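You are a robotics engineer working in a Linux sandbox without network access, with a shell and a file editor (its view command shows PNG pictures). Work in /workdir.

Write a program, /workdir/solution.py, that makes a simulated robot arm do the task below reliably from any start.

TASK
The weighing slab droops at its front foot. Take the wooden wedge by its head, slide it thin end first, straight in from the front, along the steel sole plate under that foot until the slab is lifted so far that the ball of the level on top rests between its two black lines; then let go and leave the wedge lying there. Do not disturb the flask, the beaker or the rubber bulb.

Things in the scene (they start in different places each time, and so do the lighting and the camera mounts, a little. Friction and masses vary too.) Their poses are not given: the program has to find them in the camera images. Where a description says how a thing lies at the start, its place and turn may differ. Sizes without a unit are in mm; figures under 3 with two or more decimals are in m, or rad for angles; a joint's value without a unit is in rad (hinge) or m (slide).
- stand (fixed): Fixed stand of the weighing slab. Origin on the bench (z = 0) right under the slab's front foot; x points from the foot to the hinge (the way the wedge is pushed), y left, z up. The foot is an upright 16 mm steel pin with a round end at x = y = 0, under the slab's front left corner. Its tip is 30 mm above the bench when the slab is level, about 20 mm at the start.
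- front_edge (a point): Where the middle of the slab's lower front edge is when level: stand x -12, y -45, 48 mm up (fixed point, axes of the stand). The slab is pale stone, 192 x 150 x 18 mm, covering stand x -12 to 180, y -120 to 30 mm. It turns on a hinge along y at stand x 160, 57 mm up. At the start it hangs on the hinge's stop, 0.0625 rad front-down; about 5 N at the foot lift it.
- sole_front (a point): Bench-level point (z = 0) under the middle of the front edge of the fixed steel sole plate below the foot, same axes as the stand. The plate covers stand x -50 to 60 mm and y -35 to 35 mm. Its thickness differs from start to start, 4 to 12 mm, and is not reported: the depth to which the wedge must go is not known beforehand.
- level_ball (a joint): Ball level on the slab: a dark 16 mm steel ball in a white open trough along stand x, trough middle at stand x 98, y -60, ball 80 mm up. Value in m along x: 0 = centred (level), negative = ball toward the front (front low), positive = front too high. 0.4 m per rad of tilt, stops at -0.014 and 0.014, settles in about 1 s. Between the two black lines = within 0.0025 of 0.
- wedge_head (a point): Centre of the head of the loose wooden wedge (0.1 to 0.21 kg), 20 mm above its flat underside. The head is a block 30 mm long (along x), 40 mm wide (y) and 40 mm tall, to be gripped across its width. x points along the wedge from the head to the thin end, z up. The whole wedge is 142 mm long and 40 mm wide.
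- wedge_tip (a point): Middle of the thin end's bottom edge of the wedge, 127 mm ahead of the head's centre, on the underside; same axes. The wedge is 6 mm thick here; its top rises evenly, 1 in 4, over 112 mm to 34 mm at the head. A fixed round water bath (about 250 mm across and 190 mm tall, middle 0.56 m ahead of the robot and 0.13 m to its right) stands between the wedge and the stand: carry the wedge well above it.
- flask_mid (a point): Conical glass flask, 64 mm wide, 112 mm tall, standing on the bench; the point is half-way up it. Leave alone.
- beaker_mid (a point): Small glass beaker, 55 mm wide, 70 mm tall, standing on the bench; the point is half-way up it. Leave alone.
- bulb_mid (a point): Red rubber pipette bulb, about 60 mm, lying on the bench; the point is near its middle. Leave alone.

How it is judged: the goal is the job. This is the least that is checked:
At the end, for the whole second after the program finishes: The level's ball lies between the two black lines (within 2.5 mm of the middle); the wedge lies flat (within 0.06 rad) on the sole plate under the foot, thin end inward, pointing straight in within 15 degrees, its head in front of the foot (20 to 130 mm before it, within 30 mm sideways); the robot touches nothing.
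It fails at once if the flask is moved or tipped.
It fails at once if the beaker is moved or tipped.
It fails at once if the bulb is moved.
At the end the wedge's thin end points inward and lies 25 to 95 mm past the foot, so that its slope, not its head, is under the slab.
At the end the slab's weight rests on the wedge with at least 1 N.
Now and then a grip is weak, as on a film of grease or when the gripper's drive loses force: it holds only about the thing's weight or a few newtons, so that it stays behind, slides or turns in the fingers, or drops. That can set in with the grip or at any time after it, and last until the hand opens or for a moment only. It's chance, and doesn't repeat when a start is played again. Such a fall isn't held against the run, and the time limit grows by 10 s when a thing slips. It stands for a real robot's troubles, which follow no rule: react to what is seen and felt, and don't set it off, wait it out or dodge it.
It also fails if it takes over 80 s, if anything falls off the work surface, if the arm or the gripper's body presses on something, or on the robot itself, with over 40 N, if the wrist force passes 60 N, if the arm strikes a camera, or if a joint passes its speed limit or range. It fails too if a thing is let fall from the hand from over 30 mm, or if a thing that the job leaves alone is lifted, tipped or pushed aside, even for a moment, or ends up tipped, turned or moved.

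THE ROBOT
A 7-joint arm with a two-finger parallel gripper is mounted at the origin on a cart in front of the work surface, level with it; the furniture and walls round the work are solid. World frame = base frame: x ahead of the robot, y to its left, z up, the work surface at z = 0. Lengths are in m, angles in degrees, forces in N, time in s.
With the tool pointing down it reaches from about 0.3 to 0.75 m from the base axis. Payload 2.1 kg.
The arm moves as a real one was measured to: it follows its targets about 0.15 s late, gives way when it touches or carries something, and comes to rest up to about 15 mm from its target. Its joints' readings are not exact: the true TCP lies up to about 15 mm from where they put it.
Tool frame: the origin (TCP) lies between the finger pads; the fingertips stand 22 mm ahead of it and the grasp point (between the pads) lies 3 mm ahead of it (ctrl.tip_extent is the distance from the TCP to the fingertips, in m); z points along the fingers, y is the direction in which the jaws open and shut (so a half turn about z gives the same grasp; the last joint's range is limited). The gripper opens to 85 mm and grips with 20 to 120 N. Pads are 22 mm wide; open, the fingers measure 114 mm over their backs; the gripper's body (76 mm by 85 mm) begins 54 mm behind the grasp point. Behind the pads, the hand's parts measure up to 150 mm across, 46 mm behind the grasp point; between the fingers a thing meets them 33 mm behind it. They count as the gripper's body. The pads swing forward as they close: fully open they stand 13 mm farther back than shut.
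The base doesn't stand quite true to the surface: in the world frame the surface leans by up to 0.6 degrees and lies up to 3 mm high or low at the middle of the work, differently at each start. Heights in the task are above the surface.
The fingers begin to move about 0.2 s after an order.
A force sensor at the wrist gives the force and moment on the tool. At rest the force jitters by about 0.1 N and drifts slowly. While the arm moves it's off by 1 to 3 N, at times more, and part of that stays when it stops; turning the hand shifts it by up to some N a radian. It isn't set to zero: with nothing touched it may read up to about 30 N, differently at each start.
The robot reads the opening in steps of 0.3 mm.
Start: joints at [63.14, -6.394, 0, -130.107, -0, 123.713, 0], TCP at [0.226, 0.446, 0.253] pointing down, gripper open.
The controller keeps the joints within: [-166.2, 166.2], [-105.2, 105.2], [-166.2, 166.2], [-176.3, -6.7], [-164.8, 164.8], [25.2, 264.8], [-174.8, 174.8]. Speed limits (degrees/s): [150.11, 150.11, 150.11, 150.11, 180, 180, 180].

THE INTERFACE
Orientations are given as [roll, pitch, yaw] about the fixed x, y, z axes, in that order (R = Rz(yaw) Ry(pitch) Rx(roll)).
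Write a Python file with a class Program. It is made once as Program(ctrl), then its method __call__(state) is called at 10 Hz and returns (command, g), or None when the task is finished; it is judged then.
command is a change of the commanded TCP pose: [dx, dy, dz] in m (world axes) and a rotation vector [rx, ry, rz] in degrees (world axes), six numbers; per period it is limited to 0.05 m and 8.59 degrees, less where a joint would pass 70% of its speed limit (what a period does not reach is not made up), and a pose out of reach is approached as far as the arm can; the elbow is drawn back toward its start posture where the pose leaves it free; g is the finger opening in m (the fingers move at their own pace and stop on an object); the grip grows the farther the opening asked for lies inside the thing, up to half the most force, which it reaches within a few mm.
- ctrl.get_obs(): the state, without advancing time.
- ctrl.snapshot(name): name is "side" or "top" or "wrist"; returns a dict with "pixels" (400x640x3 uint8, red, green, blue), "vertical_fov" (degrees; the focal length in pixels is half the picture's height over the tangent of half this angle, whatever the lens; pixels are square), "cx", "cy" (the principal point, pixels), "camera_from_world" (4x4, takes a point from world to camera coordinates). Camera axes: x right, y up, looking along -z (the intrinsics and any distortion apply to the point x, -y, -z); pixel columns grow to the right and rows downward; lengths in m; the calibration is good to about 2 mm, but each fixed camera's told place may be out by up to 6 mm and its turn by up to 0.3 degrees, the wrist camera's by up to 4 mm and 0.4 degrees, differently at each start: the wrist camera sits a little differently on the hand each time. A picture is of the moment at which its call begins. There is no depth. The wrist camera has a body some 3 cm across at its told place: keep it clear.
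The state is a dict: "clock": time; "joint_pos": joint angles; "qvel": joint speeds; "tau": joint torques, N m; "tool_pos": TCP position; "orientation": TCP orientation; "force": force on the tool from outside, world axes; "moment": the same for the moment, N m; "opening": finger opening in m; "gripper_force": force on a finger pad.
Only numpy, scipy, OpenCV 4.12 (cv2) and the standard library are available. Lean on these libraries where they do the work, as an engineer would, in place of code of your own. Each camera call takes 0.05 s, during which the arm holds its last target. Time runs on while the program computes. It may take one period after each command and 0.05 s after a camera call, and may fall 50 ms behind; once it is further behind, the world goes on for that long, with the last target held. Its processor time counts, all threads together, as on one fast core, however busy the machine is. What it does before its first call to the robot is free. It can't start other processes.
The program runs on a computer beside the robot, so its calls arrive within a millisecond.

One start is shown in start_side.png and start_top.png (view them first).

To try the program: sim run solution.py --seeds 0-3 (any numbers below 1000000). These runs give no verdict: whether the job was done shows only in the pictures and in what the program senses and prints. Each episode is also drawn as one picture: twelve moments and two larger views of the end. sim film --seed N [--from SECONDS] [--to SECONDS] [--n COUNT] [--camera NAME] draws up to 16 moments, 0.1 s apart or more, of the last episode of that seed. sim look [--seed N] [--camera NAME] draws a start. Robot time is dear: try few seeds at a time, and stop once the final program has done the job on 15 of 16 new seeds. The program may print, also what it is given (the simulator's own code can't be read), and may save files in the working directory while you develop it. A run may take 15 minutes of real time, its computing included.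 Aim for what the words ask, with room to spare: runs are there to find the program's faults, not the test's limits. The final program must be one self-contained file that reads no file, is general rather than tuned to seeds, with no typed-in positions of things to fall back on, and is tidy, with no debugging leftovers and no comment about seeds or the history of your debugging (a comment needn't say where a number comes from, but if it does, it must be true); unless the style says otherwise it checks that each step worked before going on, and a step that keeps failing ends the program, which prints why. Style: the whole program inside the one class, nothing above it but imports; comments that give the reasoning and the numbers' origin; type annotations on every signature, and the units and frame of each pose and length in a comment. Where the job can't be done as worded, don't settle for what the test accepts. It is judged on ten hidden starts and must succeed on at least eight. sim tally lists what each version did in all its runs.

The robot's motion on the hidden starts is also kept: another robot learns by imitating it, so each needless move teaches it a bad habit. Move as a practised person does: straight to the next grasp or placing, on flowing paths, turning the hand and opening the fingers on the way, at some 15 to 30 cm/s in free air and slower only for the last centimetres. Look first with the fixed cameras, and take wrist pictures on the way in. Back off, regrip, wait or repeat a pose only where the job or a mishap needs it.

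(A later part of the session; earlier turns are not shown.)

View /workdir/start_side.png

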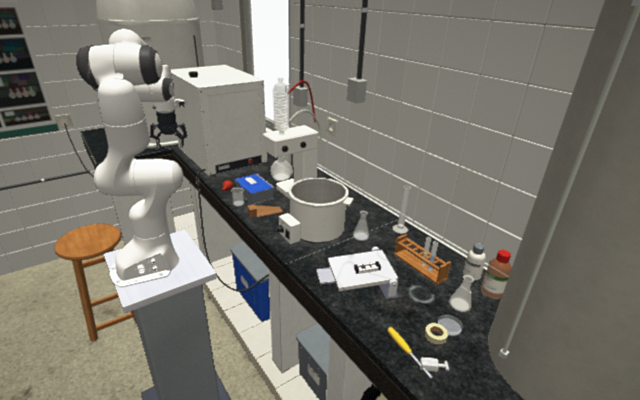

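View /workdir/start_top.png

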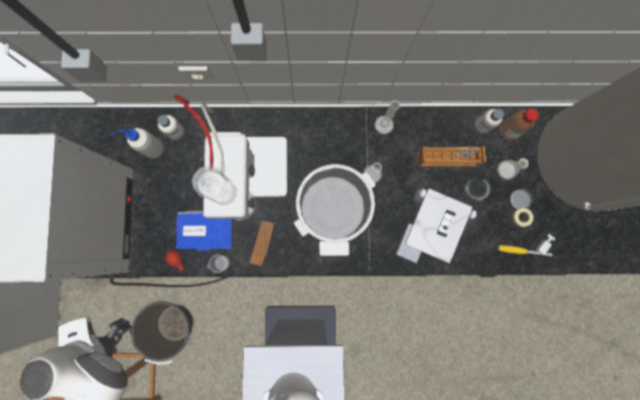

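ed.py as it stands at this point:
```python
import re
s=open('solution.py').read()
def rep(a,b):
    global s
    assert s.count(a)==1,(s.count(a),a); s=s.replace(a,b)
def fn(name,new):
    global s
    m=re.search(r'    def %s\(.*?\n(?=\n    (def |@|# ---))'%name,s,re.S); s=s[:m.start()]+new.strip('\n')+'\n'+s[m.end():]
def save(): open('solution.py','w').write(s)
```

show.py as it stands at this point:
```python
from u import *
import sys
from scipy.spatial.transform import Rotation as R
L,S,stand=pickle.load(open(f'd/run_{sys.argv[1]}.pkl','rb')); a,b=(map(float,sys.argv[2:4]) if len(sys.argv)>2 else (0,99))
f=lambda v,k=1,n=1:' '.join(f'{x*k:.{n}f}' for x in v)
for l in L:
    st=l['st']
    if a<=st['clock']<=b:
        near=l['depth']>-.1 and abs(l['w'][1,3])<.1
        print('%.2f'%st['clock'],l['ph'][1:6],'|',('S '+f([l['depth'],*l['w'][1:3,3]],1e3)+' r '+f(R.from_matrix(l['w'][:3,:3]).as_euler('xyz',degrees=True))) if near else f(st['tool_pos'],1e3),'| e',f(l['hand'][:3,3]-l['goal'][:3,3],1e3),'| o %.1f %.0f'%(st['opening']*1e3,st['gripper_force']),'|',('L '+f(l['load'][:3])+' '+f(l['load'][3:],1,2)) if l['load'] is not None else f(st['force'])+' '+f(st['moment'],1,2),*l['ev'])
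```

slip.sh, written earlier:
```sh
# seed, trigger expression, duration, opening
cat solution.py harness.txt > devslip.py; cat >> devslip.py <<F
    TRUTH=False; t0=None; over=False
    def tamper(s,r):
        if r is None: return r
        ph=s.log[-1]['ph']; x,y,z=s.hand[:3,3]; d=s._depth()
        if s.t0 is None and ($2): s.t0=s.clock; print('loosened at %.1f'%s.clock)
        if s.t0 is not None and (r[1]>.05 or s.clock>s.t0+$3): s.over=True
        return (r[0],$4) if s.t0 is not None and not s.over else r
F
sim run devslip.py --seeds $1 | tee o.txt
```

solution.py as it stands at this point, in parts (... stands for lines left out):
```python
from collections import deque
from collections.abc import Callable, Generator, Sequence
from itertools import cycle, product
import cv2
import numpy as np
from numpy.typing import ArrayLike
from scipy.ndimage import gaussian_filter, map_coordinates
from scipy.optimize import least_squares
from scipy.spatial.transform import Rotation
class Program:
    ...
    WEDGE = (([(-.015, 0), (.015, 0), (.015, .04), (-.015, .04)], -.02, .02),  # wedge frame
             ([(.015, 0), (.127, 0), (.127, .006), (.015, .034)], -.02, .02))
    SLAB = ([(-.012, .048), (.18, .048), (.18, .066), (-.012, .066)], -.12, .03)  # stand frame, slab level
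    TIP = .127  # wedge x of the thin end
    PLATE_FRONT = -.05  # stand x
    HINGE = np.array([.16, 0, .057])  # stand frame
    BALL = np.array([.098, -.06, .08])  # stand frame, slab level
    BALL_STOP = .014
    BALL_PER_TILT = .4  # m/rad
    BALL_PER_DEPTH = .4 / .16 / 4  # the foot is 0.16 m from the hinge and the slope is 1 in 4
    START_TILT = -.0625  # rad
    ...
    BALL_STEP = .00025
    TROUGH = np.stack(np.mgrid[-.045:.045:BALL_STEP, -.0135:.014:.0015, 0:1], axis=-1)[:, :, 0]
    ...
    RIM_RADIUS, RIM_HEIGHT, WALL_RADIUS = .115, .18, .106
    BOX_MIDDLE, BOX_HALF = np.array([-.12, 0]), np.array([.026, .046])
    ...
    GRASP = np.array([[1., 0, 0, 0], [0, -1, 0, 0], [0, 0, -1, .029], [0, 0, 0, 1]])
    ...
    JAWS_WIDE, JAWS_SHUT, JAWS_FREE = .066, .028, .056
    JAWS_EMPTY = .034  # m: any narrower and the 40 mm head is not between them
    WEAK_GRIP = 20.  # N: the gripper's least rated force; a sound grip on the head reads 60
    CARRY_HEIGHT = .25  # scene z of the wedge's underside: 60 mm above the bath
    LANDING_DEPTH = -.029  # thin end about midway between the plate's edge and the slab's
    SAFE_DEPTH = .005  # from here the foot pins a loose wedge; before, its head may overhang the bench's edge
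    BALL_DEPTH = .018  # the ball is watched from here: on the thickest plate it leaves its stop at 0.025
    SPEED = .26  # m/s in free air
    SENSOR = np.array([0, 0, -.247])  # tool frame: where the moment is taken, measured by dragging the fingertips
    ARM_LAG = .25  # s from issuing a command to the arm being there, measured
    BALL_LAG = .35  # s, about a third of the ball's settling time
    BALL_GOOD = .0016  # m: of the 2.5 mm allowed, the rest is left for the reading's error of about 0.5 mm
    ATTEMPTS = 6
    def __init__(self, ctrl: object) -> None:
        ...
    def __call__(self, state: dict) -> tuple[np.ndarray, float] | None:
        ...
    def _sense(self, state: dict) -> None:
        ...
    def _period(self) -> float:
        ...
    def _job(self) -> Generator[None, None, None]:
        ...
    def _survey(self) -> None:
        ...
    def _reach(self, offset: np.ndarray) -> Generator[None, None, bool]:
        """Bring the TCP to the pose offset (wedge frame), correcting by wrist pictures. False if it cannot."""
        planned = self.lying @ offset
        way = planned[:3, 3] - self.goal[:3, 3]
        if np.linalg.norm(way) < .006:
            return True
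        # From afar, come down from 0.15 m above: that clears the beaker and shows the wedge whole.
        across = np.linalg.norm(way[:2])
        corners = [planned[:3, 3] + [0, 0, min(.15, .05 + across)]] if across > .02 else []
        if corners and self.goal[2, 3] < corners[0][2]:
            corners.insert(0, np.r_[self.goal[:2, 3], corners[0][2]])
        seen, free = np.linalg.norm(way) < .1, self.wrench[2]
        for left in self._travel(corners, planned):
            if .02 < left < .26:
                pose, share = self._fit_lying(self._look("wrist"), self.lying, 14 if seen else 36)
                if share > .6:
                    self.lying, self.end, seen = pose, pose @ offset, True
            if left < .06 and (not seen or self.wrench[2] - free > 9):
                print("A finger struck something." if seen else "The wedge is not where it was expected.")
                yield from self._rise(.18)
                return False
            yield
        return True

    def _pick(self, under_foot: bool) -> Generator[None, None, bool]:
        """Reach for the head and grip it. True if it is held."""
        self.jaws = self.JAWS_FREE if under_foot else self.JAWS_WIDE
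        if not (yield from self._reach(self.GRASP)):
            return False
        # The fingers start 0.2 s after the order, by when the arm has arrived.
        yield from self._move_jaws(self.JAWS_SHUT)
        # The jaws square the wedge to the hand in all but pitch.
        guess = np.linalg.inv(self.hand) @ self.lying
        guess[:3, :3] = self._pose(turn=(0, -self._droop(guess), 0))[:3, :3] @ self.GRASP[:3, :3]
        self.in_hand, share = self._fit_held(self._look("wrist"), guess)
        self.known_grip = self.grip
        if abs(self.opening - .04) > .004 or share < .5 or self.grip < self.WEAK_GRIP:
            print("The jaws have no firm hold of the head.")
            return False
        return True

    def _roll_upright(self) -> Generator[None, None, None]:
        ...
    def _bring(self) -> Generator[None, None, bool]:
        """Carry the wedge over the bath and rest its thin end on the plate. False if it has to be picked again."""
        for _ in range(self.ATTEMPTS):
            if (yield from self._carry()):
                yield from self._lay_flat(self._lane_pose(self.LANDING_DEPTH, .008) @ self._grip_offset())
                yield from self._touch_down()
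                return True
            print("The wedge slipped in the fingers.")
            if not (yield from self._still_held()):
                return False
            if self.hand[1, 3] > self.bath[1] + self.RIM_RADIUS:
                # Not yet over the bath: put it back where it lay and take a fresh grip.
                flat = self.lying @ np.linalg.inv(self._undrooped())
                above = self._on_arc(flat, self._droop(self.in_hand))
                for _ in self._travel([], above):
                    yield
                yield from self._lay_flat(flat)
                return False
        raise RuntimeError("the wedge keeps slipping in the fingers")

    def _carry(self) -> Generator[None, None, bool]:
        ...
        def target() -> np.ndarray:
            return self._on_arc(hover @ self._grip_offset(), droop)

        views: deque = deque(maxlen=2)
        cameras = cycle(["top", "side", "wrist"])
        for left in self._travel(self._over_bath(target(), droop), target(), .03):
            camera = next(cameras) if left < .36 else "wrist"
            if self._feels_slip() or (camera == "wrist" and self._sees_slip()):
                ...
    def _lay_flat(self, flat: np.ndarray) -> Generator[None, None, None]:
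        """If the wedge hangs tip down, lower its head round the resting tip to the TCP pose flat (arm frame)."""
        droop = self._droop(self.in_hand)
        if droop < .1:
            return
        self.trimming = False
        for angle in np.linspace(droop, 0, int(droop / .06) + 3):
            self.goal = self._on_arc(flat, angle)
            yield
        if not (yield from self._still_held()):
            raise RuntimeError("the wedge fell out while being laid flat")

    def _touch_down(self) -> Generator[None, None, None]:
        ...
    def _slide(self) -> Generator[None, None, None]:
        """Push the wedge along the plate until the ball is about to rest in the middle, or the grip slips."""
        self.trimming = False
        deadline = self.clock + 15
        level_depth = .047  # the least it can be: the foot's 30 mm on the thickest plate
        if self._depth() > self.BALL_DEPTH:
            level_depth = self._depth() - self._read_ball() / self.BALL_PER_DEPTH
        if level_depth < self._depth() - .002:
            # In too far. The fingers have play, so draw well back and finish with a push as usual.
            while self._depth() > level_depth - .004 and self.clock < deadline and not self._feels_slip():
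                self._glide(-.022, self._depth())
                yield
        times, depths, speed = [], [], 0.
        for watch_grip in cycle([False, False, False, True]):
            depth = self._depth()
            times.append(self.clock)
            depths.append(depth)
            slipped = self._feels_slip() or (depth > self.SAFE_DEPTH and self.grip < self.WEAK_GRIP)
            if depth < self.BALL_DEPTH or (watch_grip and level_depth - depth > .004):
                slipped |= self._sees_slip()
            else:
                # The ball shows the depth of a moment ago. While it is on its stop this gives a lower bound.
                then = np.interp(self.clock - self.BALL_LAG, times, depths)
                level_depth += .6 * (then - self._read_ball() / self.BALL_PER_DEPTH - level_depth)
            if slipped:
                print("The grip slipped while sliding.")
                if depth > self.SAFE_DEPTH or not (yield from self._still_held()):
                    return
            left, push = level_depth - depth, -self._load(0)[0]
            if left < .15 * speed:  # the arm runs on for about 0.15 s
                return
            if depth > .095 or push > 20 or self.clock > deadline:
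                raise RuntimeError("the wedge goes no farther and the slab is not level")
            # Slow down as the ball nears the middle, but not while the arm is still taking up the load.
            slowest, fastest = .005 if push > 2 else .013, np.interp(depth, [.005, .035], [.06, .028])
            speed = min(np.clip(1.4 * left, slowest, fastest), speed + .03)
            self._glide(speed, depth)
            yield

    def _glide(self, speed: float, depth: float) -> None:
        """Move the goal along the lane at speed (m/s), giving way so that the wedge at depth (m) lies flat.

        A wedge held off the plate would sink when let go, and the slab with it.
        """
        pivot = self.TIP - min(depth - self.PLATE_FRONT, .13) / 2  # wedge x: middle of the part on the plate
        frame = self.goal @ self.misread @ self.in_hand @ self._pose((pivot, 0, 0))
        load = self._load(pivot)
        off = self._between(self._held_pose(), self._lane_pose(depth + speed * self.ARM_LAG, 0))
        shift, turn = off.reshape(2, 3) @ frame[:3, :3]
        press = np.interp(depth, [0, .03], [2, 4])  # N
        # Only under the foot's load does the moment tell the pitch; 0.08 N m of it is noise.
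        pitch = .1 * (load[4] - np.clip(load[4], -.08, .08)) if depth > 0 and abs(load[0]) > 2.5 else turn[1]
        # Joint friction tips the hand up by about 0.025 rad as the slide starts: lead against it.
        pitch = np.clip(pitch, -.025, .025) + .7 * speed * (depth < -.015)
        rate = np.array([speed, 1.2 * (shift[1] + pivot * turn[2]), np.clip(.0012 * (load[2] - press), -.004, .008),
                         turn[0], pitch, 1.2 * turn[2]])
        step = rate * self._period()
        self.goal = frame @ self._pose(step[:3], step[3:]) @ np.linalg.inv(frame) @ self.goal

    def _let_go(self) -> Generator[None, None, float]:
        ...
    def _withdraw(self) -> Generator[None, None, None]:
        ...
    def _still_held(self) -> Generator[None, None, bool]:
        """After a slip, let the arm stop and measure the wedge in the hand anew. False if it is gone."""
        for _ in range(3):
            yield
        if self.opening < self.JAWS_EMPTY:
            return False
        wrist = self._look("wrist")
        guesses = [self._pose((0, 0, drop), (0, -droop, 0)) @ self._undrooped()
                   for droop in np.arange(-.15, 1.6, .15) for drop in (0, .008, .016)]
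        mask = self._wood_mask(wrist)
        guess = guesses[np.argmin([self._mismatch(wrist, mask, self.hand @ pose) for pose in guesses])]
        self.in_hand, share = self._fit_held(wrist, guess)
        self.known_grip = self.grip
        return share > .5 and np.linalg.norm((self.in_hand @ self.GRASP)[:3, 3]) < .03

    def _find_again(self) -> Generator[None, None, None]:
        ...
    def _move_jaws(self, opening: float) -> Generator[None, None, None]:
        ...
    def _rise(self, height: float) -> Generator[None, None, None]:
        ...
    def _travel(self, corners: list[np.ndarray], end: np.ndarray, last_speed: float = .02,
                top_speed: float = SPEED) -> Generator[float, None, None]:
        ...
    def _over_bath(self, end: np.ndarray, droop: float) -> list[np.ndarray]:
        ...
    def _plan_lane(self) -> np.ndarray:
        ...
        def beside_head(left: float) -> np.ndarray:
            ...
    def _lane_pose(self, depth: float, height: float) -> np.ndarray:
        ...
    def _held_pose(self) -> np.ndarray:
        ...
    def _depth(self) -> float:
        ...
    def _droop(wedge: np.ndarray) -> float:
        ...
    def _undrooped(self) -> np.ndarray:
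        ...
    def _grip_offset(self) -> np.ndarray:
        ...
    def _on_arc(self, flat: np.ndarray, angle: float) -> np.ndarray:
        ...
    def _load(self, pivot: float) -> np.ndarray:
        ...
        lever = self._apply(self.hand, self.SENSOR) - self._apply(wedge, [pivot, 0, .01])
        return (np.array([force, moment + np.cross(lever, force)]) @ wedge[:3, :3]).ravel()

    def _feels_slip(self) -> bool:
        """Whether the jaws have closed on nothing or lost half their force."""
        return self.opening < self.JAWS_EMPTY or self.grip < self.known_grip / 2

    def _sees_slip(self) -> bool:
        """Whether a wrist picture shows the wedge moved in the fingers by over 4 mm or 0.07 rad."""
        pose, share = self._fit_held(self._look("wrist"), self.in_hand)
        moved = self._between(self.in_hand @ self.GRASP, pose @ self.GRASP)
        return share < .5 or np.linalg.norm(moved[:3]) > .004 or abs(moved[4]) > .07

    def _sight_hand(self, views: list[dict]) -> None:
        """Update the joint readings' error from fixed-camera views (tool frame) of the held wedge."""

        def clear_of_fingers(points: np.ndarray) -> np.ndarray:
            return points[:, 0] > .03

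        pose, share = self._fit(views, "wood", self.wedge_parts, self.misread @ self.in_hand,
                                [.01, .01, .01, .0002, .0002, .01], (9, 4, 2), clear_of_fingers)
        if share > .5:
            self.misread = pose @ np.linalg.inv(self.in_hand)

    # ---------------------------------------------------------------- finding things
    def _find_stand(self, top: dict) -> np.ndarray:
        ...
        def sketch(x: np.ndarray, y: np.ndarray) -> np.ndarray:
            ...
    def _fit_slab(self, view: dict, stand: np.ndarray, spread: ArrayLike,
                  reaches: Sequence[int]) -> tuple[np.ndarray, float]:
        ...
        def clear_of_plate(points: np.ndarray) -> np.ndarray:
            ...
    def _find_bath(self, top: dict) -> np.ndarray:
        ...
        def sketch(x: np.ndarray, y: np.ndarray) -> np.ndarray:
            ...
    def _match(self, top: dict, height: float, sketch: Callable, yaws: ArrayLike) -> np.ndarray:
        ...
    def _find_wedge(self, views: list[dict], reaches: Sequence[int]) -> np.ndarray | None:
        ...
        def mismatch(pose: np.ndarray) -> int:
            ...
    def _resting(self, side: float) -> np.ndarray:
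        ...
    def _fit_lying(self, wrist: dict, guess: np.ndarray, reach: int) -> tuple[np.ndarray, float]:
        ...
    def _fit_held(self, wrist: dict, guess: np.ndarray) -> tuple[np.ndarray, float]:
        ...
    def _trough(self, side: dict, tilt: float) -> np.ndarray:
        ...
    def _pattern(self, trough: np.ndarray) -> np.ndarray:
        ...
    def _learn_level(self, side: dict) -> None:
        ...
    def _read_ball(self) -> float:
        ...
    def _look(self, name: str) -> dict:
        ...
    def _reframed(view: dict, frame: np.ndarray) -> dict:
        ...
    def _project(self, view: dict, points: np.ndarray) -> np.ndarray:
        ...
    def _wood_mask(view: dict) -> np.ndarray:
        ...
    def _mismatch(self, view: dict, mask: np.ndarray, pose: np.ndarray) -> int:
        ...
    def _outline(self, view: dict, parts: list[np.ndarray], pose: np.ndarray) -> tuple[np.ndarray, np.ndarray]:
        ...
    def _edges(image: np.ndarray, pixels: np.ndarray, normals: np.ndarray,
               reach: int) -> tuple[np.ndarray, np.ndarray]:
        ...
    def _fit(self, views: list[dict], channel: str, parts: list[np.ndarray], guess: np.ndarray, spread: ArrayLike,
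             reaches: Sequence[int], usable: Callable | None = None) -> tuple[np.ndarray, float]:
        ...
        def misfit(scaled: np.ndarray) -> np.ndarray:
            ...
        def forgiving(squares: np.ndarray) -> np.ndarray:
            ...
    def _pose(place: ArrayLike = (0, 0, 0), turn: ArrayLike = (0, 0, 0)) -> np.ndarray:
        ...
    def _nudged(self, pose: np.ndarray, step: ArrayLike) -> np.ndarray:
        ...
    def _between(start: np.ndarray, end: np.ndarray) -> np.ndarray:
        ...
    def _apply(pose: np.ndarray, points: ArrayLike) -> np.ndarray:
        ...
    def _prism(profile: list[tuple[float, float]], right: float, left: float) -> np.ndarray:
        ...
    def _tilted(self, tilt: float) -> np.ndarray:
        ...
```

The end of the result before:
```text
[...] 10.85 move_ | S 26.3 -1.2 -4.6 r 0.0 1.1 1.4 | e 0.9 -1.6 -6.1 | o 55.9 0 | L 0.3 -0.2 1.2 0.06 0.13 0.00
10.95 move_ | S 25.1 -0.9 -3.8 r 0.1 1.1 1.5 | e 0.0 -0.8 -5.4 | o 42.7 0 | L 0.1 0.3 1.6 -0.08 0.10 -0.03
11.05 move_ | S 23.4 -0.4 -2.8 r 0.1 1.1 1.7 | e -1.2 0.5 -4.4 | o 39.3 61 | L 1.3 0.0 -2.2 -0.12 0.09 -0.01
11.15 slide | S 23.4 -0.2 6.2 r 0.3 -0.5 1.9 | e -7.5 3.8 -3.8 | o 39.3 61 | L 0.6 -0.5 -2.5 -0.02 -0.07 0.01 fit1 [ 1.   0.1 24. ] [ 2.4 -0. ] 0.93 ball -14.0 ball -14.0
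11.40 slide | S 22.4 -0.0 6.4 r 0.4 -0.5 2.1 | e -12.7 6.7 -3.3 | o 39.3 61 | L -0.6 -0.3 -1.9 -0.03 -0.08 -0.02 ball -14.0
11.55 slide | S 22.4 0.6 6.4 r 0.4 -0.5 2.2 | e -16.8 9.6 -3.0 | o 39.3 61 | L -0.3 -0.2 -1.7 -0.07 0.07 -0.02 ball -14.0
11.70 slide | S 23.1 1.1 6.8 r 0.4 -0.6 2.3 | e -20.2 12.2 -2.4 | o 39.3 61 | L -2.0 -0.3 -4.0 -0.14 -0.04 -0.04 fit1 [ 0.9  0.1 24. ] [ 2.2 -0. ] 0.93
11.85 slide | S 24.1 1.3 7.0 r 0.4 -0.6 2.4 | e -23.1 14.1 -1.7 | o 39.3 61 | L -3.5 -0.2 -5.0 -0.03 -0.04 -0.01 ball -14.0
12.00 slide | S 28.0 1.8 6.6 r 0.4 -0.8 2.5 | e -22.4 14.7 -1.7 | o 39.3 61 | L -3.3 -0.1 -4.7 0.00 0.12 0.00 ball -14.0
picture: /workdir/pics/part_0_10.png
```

```bash
cd /workdir; python - <<'E'
import ed
from ed import *
fn('_sees_slip','''
    def _sees_slip(self) -> bool:
        """Follow the wedge in the fingers with a wrist picture. True if it is gone or has moved too far."""
        pose, share = self._fit_held(self._look("wrist"), self.in_hand)
        if share > .5 and self._shifted(self.in_hand, pose, .25):  # less than this is the fit's noise
            self.in_hand = pose
        return share < .5 or self._shifted(self.known_pose, pose, 1)

    def _shifted(self, before: np.ndarray, after: np.ndarray, scale: float) -> bool:
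        """Whether two wedge poses (tool frame) differ at the pads by more than scale times 8 mm or 0.1 rad."""
        moved = self._between(before @ self.GRASP, after @ self.GRASP)
        return np.linalg.norm(moved[:3]) > .008 * scale or abs(moved[4]) > .1 * scale
''')
ed.s=ed.s.replace("self.known_grip = self.grip\n","self.known_grip, self.known_pose = self.grip, self.in_hand\n")
rep('''            if not (yield from self._still_held()):
                return False
            if self.hand[1, 3] > self.bath[1] + self.RIM_RADIUS:''','''            gripped = self.known_pose
            if not (yield from self._still_held()):
                return False
            spoilt = self.grip < self.WEAK_GRIP or self._shifted(gripped, self.in_hand, 1)
            if spoilt and self.hand[1, 3] > self.bath[1] + self.RIM_RADIUS:''')
rep('''        seen, free = np.linalg.norm(way) < .1, self.wrench[2]
''','''        seen = short = np.linalg.norm(way) < .1
        free = self.wrench[2]
''')
rep('''                return False
            yield
        return True

    def _pick''','''                return False
            yield
        for _ in range(5 * short):  # a short move leaves the trim no time to work off the joints' friction
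            yield
        return True

    def _pick''')
rep('-.004, .008)','-.008, .008)')
save()
E
bash slip.sh 13 "ph=='_carry' and y<-.1" .6 .0407; python show.py $(awk '/log /{print $2}' o.txt) 5.4 14 | cut -c1-170
cat solution.py harness.txt > devroll.py; cat >> devroll.py <<'E'
    TRUTH=False; first=True
    def _bring(s):
        if not s.first: return (yield from super()._bring())
        s.first=False
        e=s._nudged(s.goal,np.r_[0,0,.05,s.goal[:3,0]*-1.05]); 
        for _ in s._travel([],s._nudged(s.goal,[0,0,.05,0,0,0])): yield
        a=s.goal
        for u in np.linspace(0,1,20): s.goal=s._nudged(a,u*np.r_[0,0,-.01,a[:3,0]*-1.1]); yield
        for i in range(5): yield
        yield from s._move_jaws(.075)
        for _ in s._travel([],s._nudged(s.goal,np.r_[-.05*s.goal[:3,2]+[0,0,.03],0,0,0])): yield
        for _ in s._travel([],s._nudged(a,[0,0,.12,0,0,0]),top_speed=.04): yield
        return False
E
sim run devroll.py --seeds 29
```

```text
seed 13: ran (9.92 s, 0.47 s of it while the program computed)
  peaks (forces smoothed over 0.04 s; joint_speed as a share of its limit): {'wrist_N': 9.85, 'joint_speed': 0.35}
  printed:
    loosened at 5.8
    The wedge slipped in the fingers.
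    Giving up: the wedge fell and does not lie on its underside or its side on the open bench
    log 305120
seed 13 drawn, picture: /workdir/pics/film_24_13.png
1 run
5.53 carry | 449.5 -22.5 282.7 | e 18.4 79.8 3.7 | o 39.3 61 | 0.0 10.8 1.7 0.01 0.12 -0.32
5.67 carry | 445.7 -60.8 281.1 | e 20.0 80.0 2.1 | o 39.3 61 | -0.8 11.1 0.5 0.06 0.11 -0.31 fit2 [ -7.4 -13.2  28.4] [-0.2  0. ] 0.87
5.83 carry | 438.5 -100.1 279.5 | e 18.7 83.6 6.0 | o 39.3 61 | -0.0 12.5 1.3 0.03 0.13 -0.30 fit1 [-2.3 -2.3 29.1] [ 0.1 -0. ] 0.95
5.97 carry | S -83.3 65.0 251.2 r 0.9 -0.3 9.6 | e 14.5 80.4 25.9 | o 39.3 61 | 0.4 12.4 2.8 0.06 0.12 -0.31 fit2 [ -6.5 -12.7  28.3] [-0.2 -0. ] 0.88
6.12 still | S -66.3 27.1 250.6 r 1.1 -0.2 9.0 | e 6.7 59.8 59.3 | o 40.7 0 | 0.3 11.3 3.4 -0.04 0.08 -0.30
6.22 still | S -55.8 2.6 244.3 r 1.1 -0.0 8.7 | e -0.5 34.1 53.1 | o 40.7 0 | 0.6 12.1 7.6 0.09 0.08 -0.30
6.33 still | S -43.5 -22.2 224.1 r 0.6 0.0 8.5 | e -6.3 7.3 32.9 | o 40.7 0 | -1.4 10.2 4.1 -0.11 0.10 -0.31
6.42 move_ | 402.9 -245.8 227.8 | e -9.0 -7.2 8.4 | o 40.7 0 | -0.6 8.5 1.6 -0.15 0.11 -0.30 fit1 [-29.4  -2.2  33.2] [-51.6  -0. ] 0.01
6.58 move_ | 409.0 -243.7 214.9 | e -2.9 -5.1 -4.4 | o 40.7 0 | 0.6 11.8 1.6 0.13 0.02 -0.30
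6.67 move_ | 413.1 -241.3 217.5 | e 1.2 -2.7 -1.8 | o 40.7 0 | 0.2 12.4 2.8 0.13 -0.03 -0.29
6.78 find_ | 414.1 -241.7 219.6 | e 0.0 0.0 0.0 | o 53.9 0 | -0.3 12.0 2.7 0.13 0.07 -0.29
6.88 find_ | 413.9 -242.6 220.7 | e -0.3 -0.9 1.1 | o 55.9 0 | -0.4 11.9 3.0 0.09 0.05 -0.29
6.97 find_ | 413.8 -242.9 221.3 | e -0.3 -1.2 1.7 | o 55.9 0 | -0.4 11.6 3.0 0.07 0.05 -0.30
7.08 find_ | 414.1 -242.5 221.7 | e -0.0 -0.8 2.1 | o 65.8 0 | -0.0 11.8 3.2 0.09 0.04 -0.30
7.17 find_ | 414.3 -241.9 221.8 | e 0.2 -0.1 2.2 | o 66.1 0 | -0.1 11.8 3.3 0.08 0.04 -0.29
7.28 find_ | 414.2 -241.3 221.6 | e 5.1 -2.5 0.8 | o 66.1 0 | -0.0 11.8 3.1 0.09 0.04 -0.30
7.42 find_ | 413.7 -240.8 221.3 | e 23.7 -13.2 -4.0 | o 66.1 0 | -0.0 11.7 3.3 0.10 0.03 -0.30
7.53 find_ | 412.5 -240.1 220.5 | e 40.2 -22.8 -8.9 | o 66.1 0 | 0.8 11.1 4.1 0.04 -0.03 -0.30
7.62 find_ | 406.2 -235.3 219.2 | e 54.0 -29.7 -15.0 | o 66.1 0 | 0.4 10.9 3.1 0.01 -0.05 -0.30
7.72 find_ | 393.4 -225.8 220.2 | e 58.3 -30.2 -18.0 | o 66.1 0 | 1.3 12.1 3.2 0.03 -0.04 -0.30
7.83 find_ | 374.7 -214.1 225.1 | e 54.2 -27.0 -16.6 | o 66.1 0 | 1.1 12.5 2.9 0.05 0.02 -0.29
7.92 find_ | 354.0 -201.6 232.5 | e 45.6 -21.6 -12.0 | o 66.1 0 | 0.8 11.5 3.4 0.06 0.09 -0.30
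8.03 find_ | 335.3 -190.1 239.6 | e 36.4 -15.6 -7.1 | o 66.1 0 | -0.3 11.8 3.8 0.09 0.12 -0.30
8.12 find_ | 320.0 -180.5 244.6 | e 28.1 -10.2 -3.8 | o 66.1 0 | -0.9 12.3 3.5 0.08 0.13 -0.31
8.22 find_ | 308.3 -173.3 247.5 | e 20.9 -5.6 -1.9 | o 66.1 0 | -0.8 12.2 3.4 0.09 0.13 -0.30
8.32 find_ | 299.6 -168.4 249.2 | e 14.2 -1.7 -0.7 | o 66.1 0 | -0.4 12.3 3.1 0.09 0.13 -0.31
8.43 find_ | 293.5 -165.4 250.3 | e 8.5 0.9 0.3 | o 66.1 0 | -0.3 12.6 3.4 0.09 0.12 -0.31
8.53 job | 289.7 -164.1 250.9 | e 3.5 2.4 1.1 | o 66.1 0 | -0.5 11.9 3.1 0.10 0.10 -0.30
seed 29: ran (25.04 s, 0.69 s of it while the program computed)
  peaks (forces smoothed over 0.04 s; joint_speed as a share of its limit): {'wrist_N': 32.48, 'joint_speed': 0.44}
  printed:
    release t=21.5 depth 66 head [-61.  -0.   8.] [ 0.  -0.8  0. ] droop 1.4 lane [0. 0. 0.]
    Done: the ball rests -1.5 mm from the middle.
    end t=23.5
    log 379578
seed 29 drawn, picture: /workdir/pics/film_25_29.png
1 run
```

View /workdir/pics/film_24_13.png

```bash
cd /workdir; python show.py 379578 3 23 | cut -c1-160 | awk 'NR%3==0 || $1>19.5'
```

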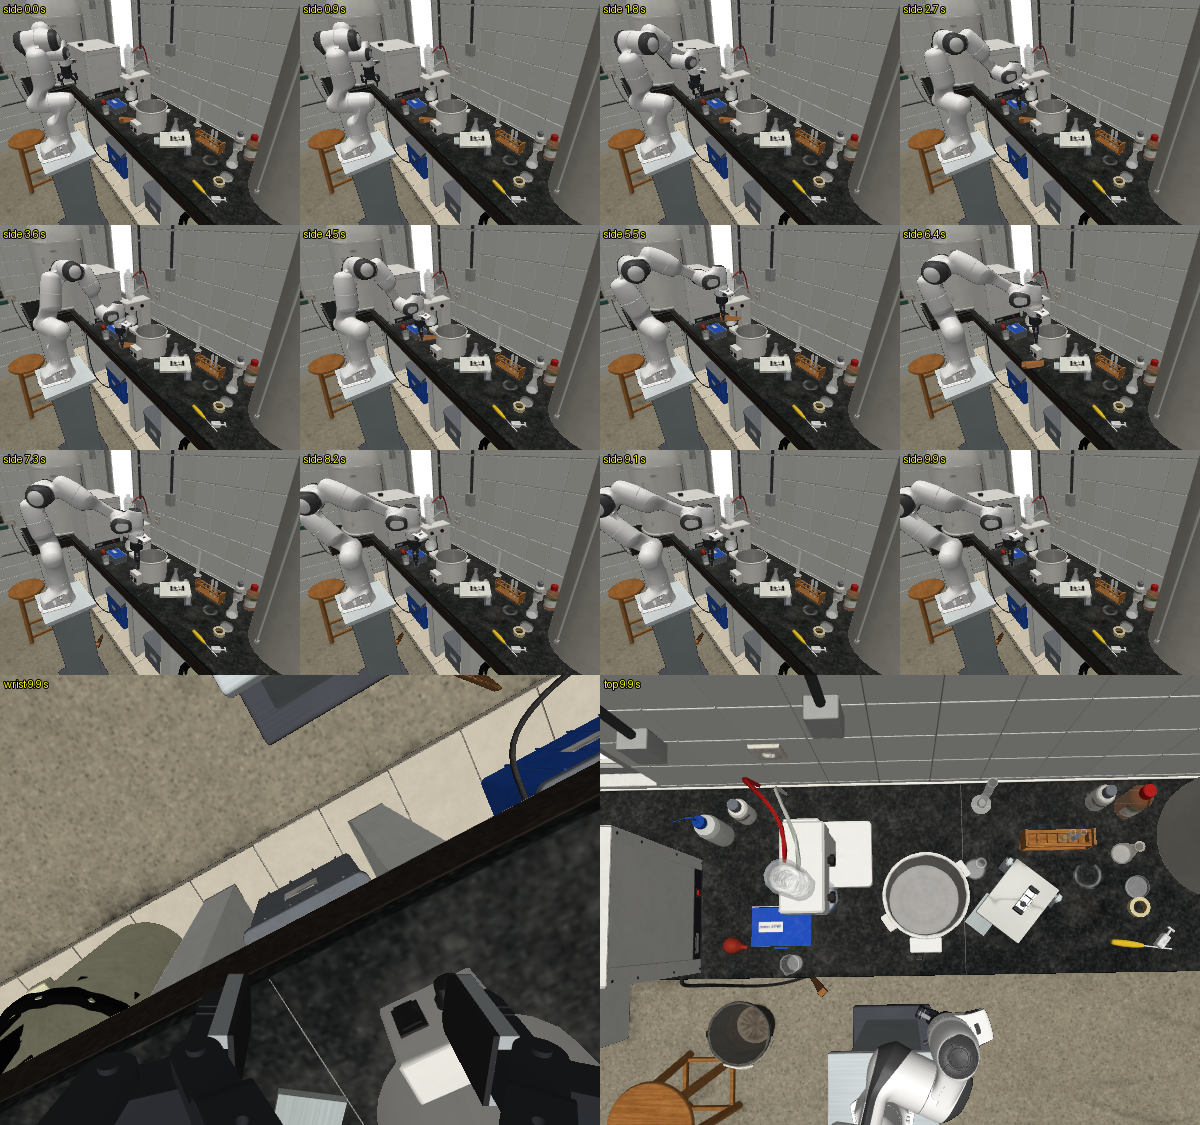

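```text
3.21 reach | 424.3 58.7 33.9 | e -4.9 -3.6 1.6 | o 66.1 0 | -3.7 3.1 -1.9 0.00 0.03 0.08
3.51 move_ | 430.6 60.3 29.7 | e 1.4 -2.0 -2.6 | o 66.1 0 | -3.8 2.7 -1.1 -0.02 -0.02 0.09
3.81 bring | 432.4 62.8 30.9 | e 3.2 0.5 -7.3 | o 39.7 59 | -3.4 3.1 -3.3 -0.08 0.06 0.06 fit1 [ 2.1 -0.3 29.1] [-0.1 -0. ] 0.94
4.16 bring | 435.7 63.1 37.7 | e 6.5 0.7 -39.4 | o 39.3 66 | -2.9 2.7 -4.6 -0.11 0.07 0.06
4.46 bring | 435.5 64.5 77.8 | e 6.2 2.1 -4.5 | o 39.3 66 | -3.8 2.9 -2.7 -0.08 0.11 0.07
4.76 bring | 431.9 61.6 83.1 | e 2.6 -0.7 2.4 | o 39.3 66 | -2.7 1.3 -3.2 -0.11 0.06 0.07
5.06 bring | 426.6 65.3 79.9 | e -2.6 2.9 0.8 | o 39.3 66 | -3.1 3.3 -3.3 0.28 0.19 0.08
5.36 bring | 423.5 65.1 78.3 | e -5.8 2.7 0.7 | o 39.3 66 | -3.2 2.8 -2.5 0.53 0.31 0.07
5.66 bring | 421.1 62.8 76.9 | e -8.1 0.4 0.9 | o 39.3 66 | -3.3 2.7 -2.5 0.81 0.45 0.07
5.96 bring | 425.3 61.1 74.9 | e -3.9 -1.3 0.5 | o 39.3 66 | -2.5 2.7 -2.2 1.01 0.54 0.06
6.26 bring | 430.4 59.3 78.0 | e 1.2 -3.1 5.2 | o 39.3 66 | -5.2 0.7 8.7 0.03 0.38 -0.16
6.56 bring | 432.5 60.8 94.8 | e 3.3 -1.6 22.6 | o 39.3 66 | -8.6 0.9 28.1 -2.32 -0.38 -0.73
6.86 bring | 428.2 60.5 77.9 | e -1.0 -1.9 5.7 | o 39.3 66 | -3.4 3.2 -2.8 1.61 0.84 -0.00
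7.16 move_ | 432.1 59.6 62.1 | e 2.9 -2.8 -10.2 | o 39.3 66 | -2.6 2.3 -2.2 1.54 0.74 0.11
7.46 bring | 436.4 63.3 68.7 | e 8.8 -2.6 -8.1 | o 74.9 0 | -2.9 2.6 -0.3 1.08 0.50 0.08
7.76 bring | 434.2 69.7 77.3 | e 18.3 -20.1 -31.0 | o 74.9 0 | -3.5 0.1 -0.7 1.08 0.52 0.06
8.06 bring | 419.8 99.4 107.5 | e 9.7 -2.3 -16.4 | o 74.9 0 | -2.2 3.7 0.4 1.03 0.51 0.08
8.36 bring | 413.7 104.2 123.4 | e 2.2 5.3 -8.5 | o 74.9 0 | -3.0 2.3 0.1 1.04 0.51 0.06
8.66 bring | 413.9 100.0 130.5 | e -0.2 6.5 -11.8 | o 74.9 0 | -3.2 2.8 -0.9 1.12 0.53 0.07
8.96 bring | 418.5 90.0 149.3 | e 1.8 1.9 -3.4 | o 74.9 0 | -2.3 2.6 -0.3 1.02 0.43 0.08
9.26 bring | 420.7 79.5 158.5 | e 1.4 -3.2 -4.5 | o 74.9 0 | -2.7 2.1 -0.4 0.76 0.29 0.09
9.56 bring | 416.9 75.8 167.3 | e -5.1 -1.5 -6.1 | o 74.9 0 | -3.1 2.9 -1.4 0.41 0.17 0.08
9.86 bring | 414.7 74.7 173.1 | e -9.9 2.7 -10.7 | o 74.9 0 | -3.6 3.1 -0.9 0.10 0.07 0.08
10.16 bring | 423.6 73.7 182.4 | e -3.6 7.1 -11.9 | o 74.9 0 | -2.6 3.5 -1.7 -0.04 0.02 0.07
10.46 bring | 428.8 69.8 192.6 | e -0.4 7.4 -9.6 | o 74.9 0 | -2.5 3.2 -1.7 -0.04 0.01 0.08
10.76 move_ | 430.1 64.6 202.2 | e 0.9 2.3 -0.1 | o 74.9 0 | -3.3 2.7 -1.0 -0.06 -0.02 0.07
11.06 find_ | 428.7 63.9 203.2 | e -0.3 -0.4 0.3 | o 55.9 0 | -3.0 3.1 -1.2 -0.02 0.00 0.08
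11.36 find_ | 428.2 62.8 204.0 | e -0.9 -1.5 1.1 | o 66.1 0 | -3.0 2.9 -1.3 -0.03 0.01 0.07
11.87 reach | 427.4 60.9 201.2 | e -8.8 23.6 56.4 | o 66.1 0 | -3.5 3.0 -0.5 0.03 -0.03 0.07 fit1 [439.   25.2   3.2] [-0.  21.8] 0.92
12.32 reach | 429.0 26.9 119.6 | e -9.1 1.7 59.2 | o 66.1 0 | -4.1 2.9 -2.5 -0.09 -0.04 0.08 fit1 [436.8  26.6   4.8] [-0.  22.2] 0.90
12.67 reach | 431.3 24.0 53.5 | e -5.8 -2.3 18.5 | o 66.1 0 | -3.2 2.9 -0.9 -0.01 -0.07 0.08
12.97 move_ | 432.5 25.3 28.8 | e -4.3 -1.3 -5.0 | o 66.1 0 | -3.5 2.8 -2.0 0.01 -0.03 0.08
13.27 move_ | 437.7 26.1 30.5 | e 0.8 -0.5 -3.3 | o 39.3 61 | -2.2 3.9 -2.8 0.32 -0.16 0.16
13.72 carry | 439.6 26.9 33.2 | e 3.0 0.7 -65.1 | o 39.3 64 | -4.0 2.2 -3.7 -0.08 0.13 0.08 fit1 [ 4.3 -0.8 30.8] [-0.3 -0. ] 0.94
14.17 carry | 444.1 29.8 125.2 | e 8.8 7.6 -89.9 | o 39.3 63 | -1.7 2.5 -2.5 -0.06 0.06 0.07 fit1 [ 3.7 -0.8 31.2] [-1.5 -0. ] 0.95
14.62 carry | 429.0 13.7 246.7 | e 22.6 71.7 -32.1 | o 39.3 63 | -2.6 5.2 -3.4 0.09 0.04 0.08 fit1 [ 3.8 -0.8 31.3] [-1.5 -0. ] 0.98
15.07 carry | 401.4 -92.7 283.0 | e 35.2 80.4 5.0 | o 39.3 63 | -3.2 2.1 -3.5 -0.09 0.06 0.03 fit1 [ 4.  -0.8 31.5] [-1.4 -0. ] 0.98
15.52 carry | S -66.2 80.0 236.5 r 0.8 1.7 7.0 | e 12.2 46.6 70.2 | o 39.3 63 | -4.3 0.2 -1.6 -0.13 0.19 -0.01 fit1 [ 3.8 -0.7 31.4] [-1.5 -0. ] 0.95
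15.97 carry | S -44.2 22.6 141.3 r -0.2 1.1 -1.1 | e 1.1 21.5 72.1 | o 39.3 63 | -4.1 1.0 -3.6 0.04 0.08 -0.02 fit1 [ 3.8 -0.7 31.3] [-1.5 -0. ] 0.95
16.42 carry | S -34.2 -5.2 53.5 r -0.3 1.0 -1.8 | e -6.3 -0.1 29.8 | o 39.3 63 | -5.5 0.5 -3.5 0.05 0.03 -0.02 fit1 [ 3.8 -0.8 31.4] [-1.5 -0. ] 0.96
16.82 touch | S -32.1 -4.3 21.5 r -0.3 0.6 -1.4 | e -3.7 -0.3 4.1 | o 39.3 63 | L 0.0 0.7 0.4 -0.13 0.08 -0.07
17.12 touch | S -29.8 -2.3 16.3 r 0.0 0.2 -0.7 | e -1.0 -0.2 4.8 | o 39.3 63 | L 0.2 0.0 0.3 -0.00 0.08 -0.01
17.42 touch | S -29.3 -1.8 10.7 r 0.1 0.0 -0.3 | e -0.3 0.0 5.3 | o 39.3 63 | L 0.2 -0.2 -0.3 0.05 0.02 0.02
17.77 slide | S -26.3 -1.5 7.0 r 0.1 -0.6 -0.1 | e -8.0 5.9 0.1 | o 39.3 64 | L -1.3 0.1 3.9 -0.07 -0.08 -0.02 fit1 [ 3.9 -0.8 31.3] [-1.1 -0. ] 0.95
18.22 slide | S -3.0 -1.1 8.4 r -0.0 -1.4 0.1 | e -11.8 8.7 1.8 | o 39.3 63 | L -0.6 -0.3 -1.0 0.07 -0.24 0.04 fit1 [ 3.7 -0.8 31.2] [-1.5 -0. ] 0.95
18.67 slide | S 24.6 -0.6 7.5 r 0.1 -0.9 0.3 | e -5.5 3.9 1.9 | o 39.3 63 | L -0.3 -0.3 1.9 0.04 0.09 0.03 fit1 [ 3.7 -0.7 31.2] [-1.5 -0. ] 0.98
19.12 slide | S 34.0 0.8 8.5 r 0.4 -0.3 0.3 | e -2.7 3.2 3.0 | o 39.3 64 | L -6.0 0.7 5.3 -0.31 -0.33 -0.05 ball -14.0
19.57 slide | S 40.7 1.1 8.1 r 0.4 -0.6 0.6 | e -3.1 4.6 2.8 | o 39.3 64 | L -5.6 0.2 4.9 -0.12 -0.21 0.00 ball -14.0
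19.72 slide | S 42.9 0.9 8.0 r 0.4 -0.7 0.7 | e -4.0 5.3 2.7 | o 39.3 64 | L -5.9 0.5 5.1 -0.19 -0.15 -0.03 ball -14.0
19.87 slide | S 45.7 0.7 8.0 r 0.3 -0.8 0.8 | e -4.0 5.2 2.5 | o 39.3 64 | L -5.9 0.6 5.5 -0.18 0.02 -0.03 fit1 [ 3.8 -0.8 31.3] [-1.3 -0. ] 0.98
20.02 slide | S 48.7 0.6 8.0 r 0.3 -0.8 0.7 | e -3.8 5.2 2.3 | o 39.3 64 | L -5.6 0.4 5.2 -0.11 0.10 -0.01 ball -13.5
20.17 slide | S 51.6 0.5 8.0 r 0.2 -0.8 0.6 | e -3.5 4.9 2.1 | o 39.3 64 | L -6.0 0.6 5.4 -0.18 -0.01 -0.02 ball -12.2
20.32 slide | S 54.4 0.4 8.1 r 0.2 -0.8 0.5 | e -3.0 4.5 2.1 | o 39.3 64 | L -5.8 0.2 4.8 -0.07 -0.05 0.02 ball -11.2
20.47 slide | S 57.0 0.3 8.1 r 0.1 -0.8 0.4 | e -2.2 3.8 1.9 | o 39.3 64 | L -5.2 0.6 5.0 -0.17 0.08 -0.02 fit1 [ 3.7 -0.8 31.3] [-1.3 -0. ] 0.98
20.62 slide | S 59.4 0.2 8.1 r 0.1 -0.8 0.3 | e -1.3 3.0 1.9 | o 39.3 64 | L -5.3 0.9 4.7 -0.27 0.02 -0.05 ball -7.5
20.77 slide | S 61.3 0.1 8.1 r 0.1 -0.8 0.2 | e -0.6 2.4 1.8 | o 39.3 64 | L -5.2 0.4 4.6 -0.12 0.02 0.00 ball -6.2
20.92 slide | S 62.7 0.0 8.1 r 0.1 -0.8 0.1 | e -0.1 1.9 1.7 | o 39.3 64 | L -5.1 0.5 4.6 -0.16 0.03 -0.02 ball -4.5
21.07 slide | S 63.8 -0.0 8.1 r 0.1 -0.8 0.1 | e 0.1 1.7 1.6 | o 39.3 64 | L -5.2 0.6 4.8 -0.20 -0.01 -0.02 ball -4.0
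21.22 slide | S 64.6 -0.1 8.2 r 0.0 -0.8 0.1 | e 0.1 1.6 1.5 | o 39.3 64 | L -5.1 0.5 4.5 -0.17 -0.02 -0.01 ball -3.5
21.37 slide | S 65.4 -0.1 8.2 r 0.0 -0.8 0.0 | e 0.1 1.5 1.5 | o 39.3 64 | L -5.3 0.3 4.4 -0.13 -0.04 -0.00 ball -2.3
21.52 move_ | S 66.1 -0.1 8.2 r 0.0 -0.8 0.0 | e 3.9 -1.5 1.6 | o 39.3 64 | L -5.0 0.1 4.0 -0.10 -0.08 -0.00 ball -1.0
21.67 move_ | S 66.8 -0.1 8.2 r 0.0 -0.8 0.0 | e 4.5 -2.0 1.5 | o 39.3 64 | L -5.0 0.5 4.6 -0.19 -0.04 -0.03
21.77 move_ | S 66.8 -0.1 8.1 r 0.0 -0.8 0.0 | e 4.5 -2.0 1.5 | o 39.3 64 | L -2.4 0.4 3.6 -0.14 -0.10 -0.02
21.87 move_ | S 67.0 -0.3 7.8 r 0.0 -0.8 -0.0 | e 4.5 -2.3 1.2 | o 52.5 0 | L -0.2 0.1 1.9 -0.03 0.06 -0.00
21.97 let_g | S 67.5 -0.6 7.6 r 0.0 -0.8 -0.0 | e 4.7 -2.8 1.0 | o 55.9 0 | L -0.2 -0.2 1.4 0.04 0.01 0.01 ball 0.3
22.12 let_g | S 67.7 -0.7 7.4 r 0.0 -0.8 -0.0 | e 4.8 -3.0 0.8 | o 55.9 0 | L -0.2 0.1 1.9 -0.02 0.03 -0.01 ball -0.3
22.27 let_g | S 67.7 -0.5 7.4 r 0.0 -0.8 -0.0 | e 4.9 -2.9 0.8 | o 55.9 0 | L -0.1 0.1 2.0 -0.02 0.06 -0.00 ball -1.0
22.42 let_g | S 67.7 -0.5 7.4 r 0.0 -0.8 -0.0 | e 4.9 -2.9 0.8 | o 55.9 0 | L -0.1 -0.0 2.0 -0.01 0.07 0.00 ball -1.0
22.57 withd | S 67.7 -0.5 7.4 r 0.0 -0.8 -0.0 | e 4.9 -2.9 -12.7 | o 55.9 0 | L -0.3 -0.0 1.8 0.01 -0.01 0.00 ball -1.0
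22.72 withd | S 67.8 -0.6 7.4 r 0.0 -0.8 -0.0 | e 5.2 -2.6 -39.7 | o 55.9 0 | L -0.5 0.0 1.7 -0.01 -0.04 -0.00
22.82 withd | S 70.3 -0.8 9.5 r -0.0 -1.1 -0.0 | e 8.9 -2.0 -52.9 | o 55.9 0 | L -0.5 -0.8 0.3 0.21 -0.14 0.06
22.92 withd | S 74.1 -0.7 20.8 r -0.1 -1.4 0.0 | e 15.5 0.3 -52.5 | o 55.9 0 | L 1.5 0.4 -0.7 -0.09 0.31 -0.02
```

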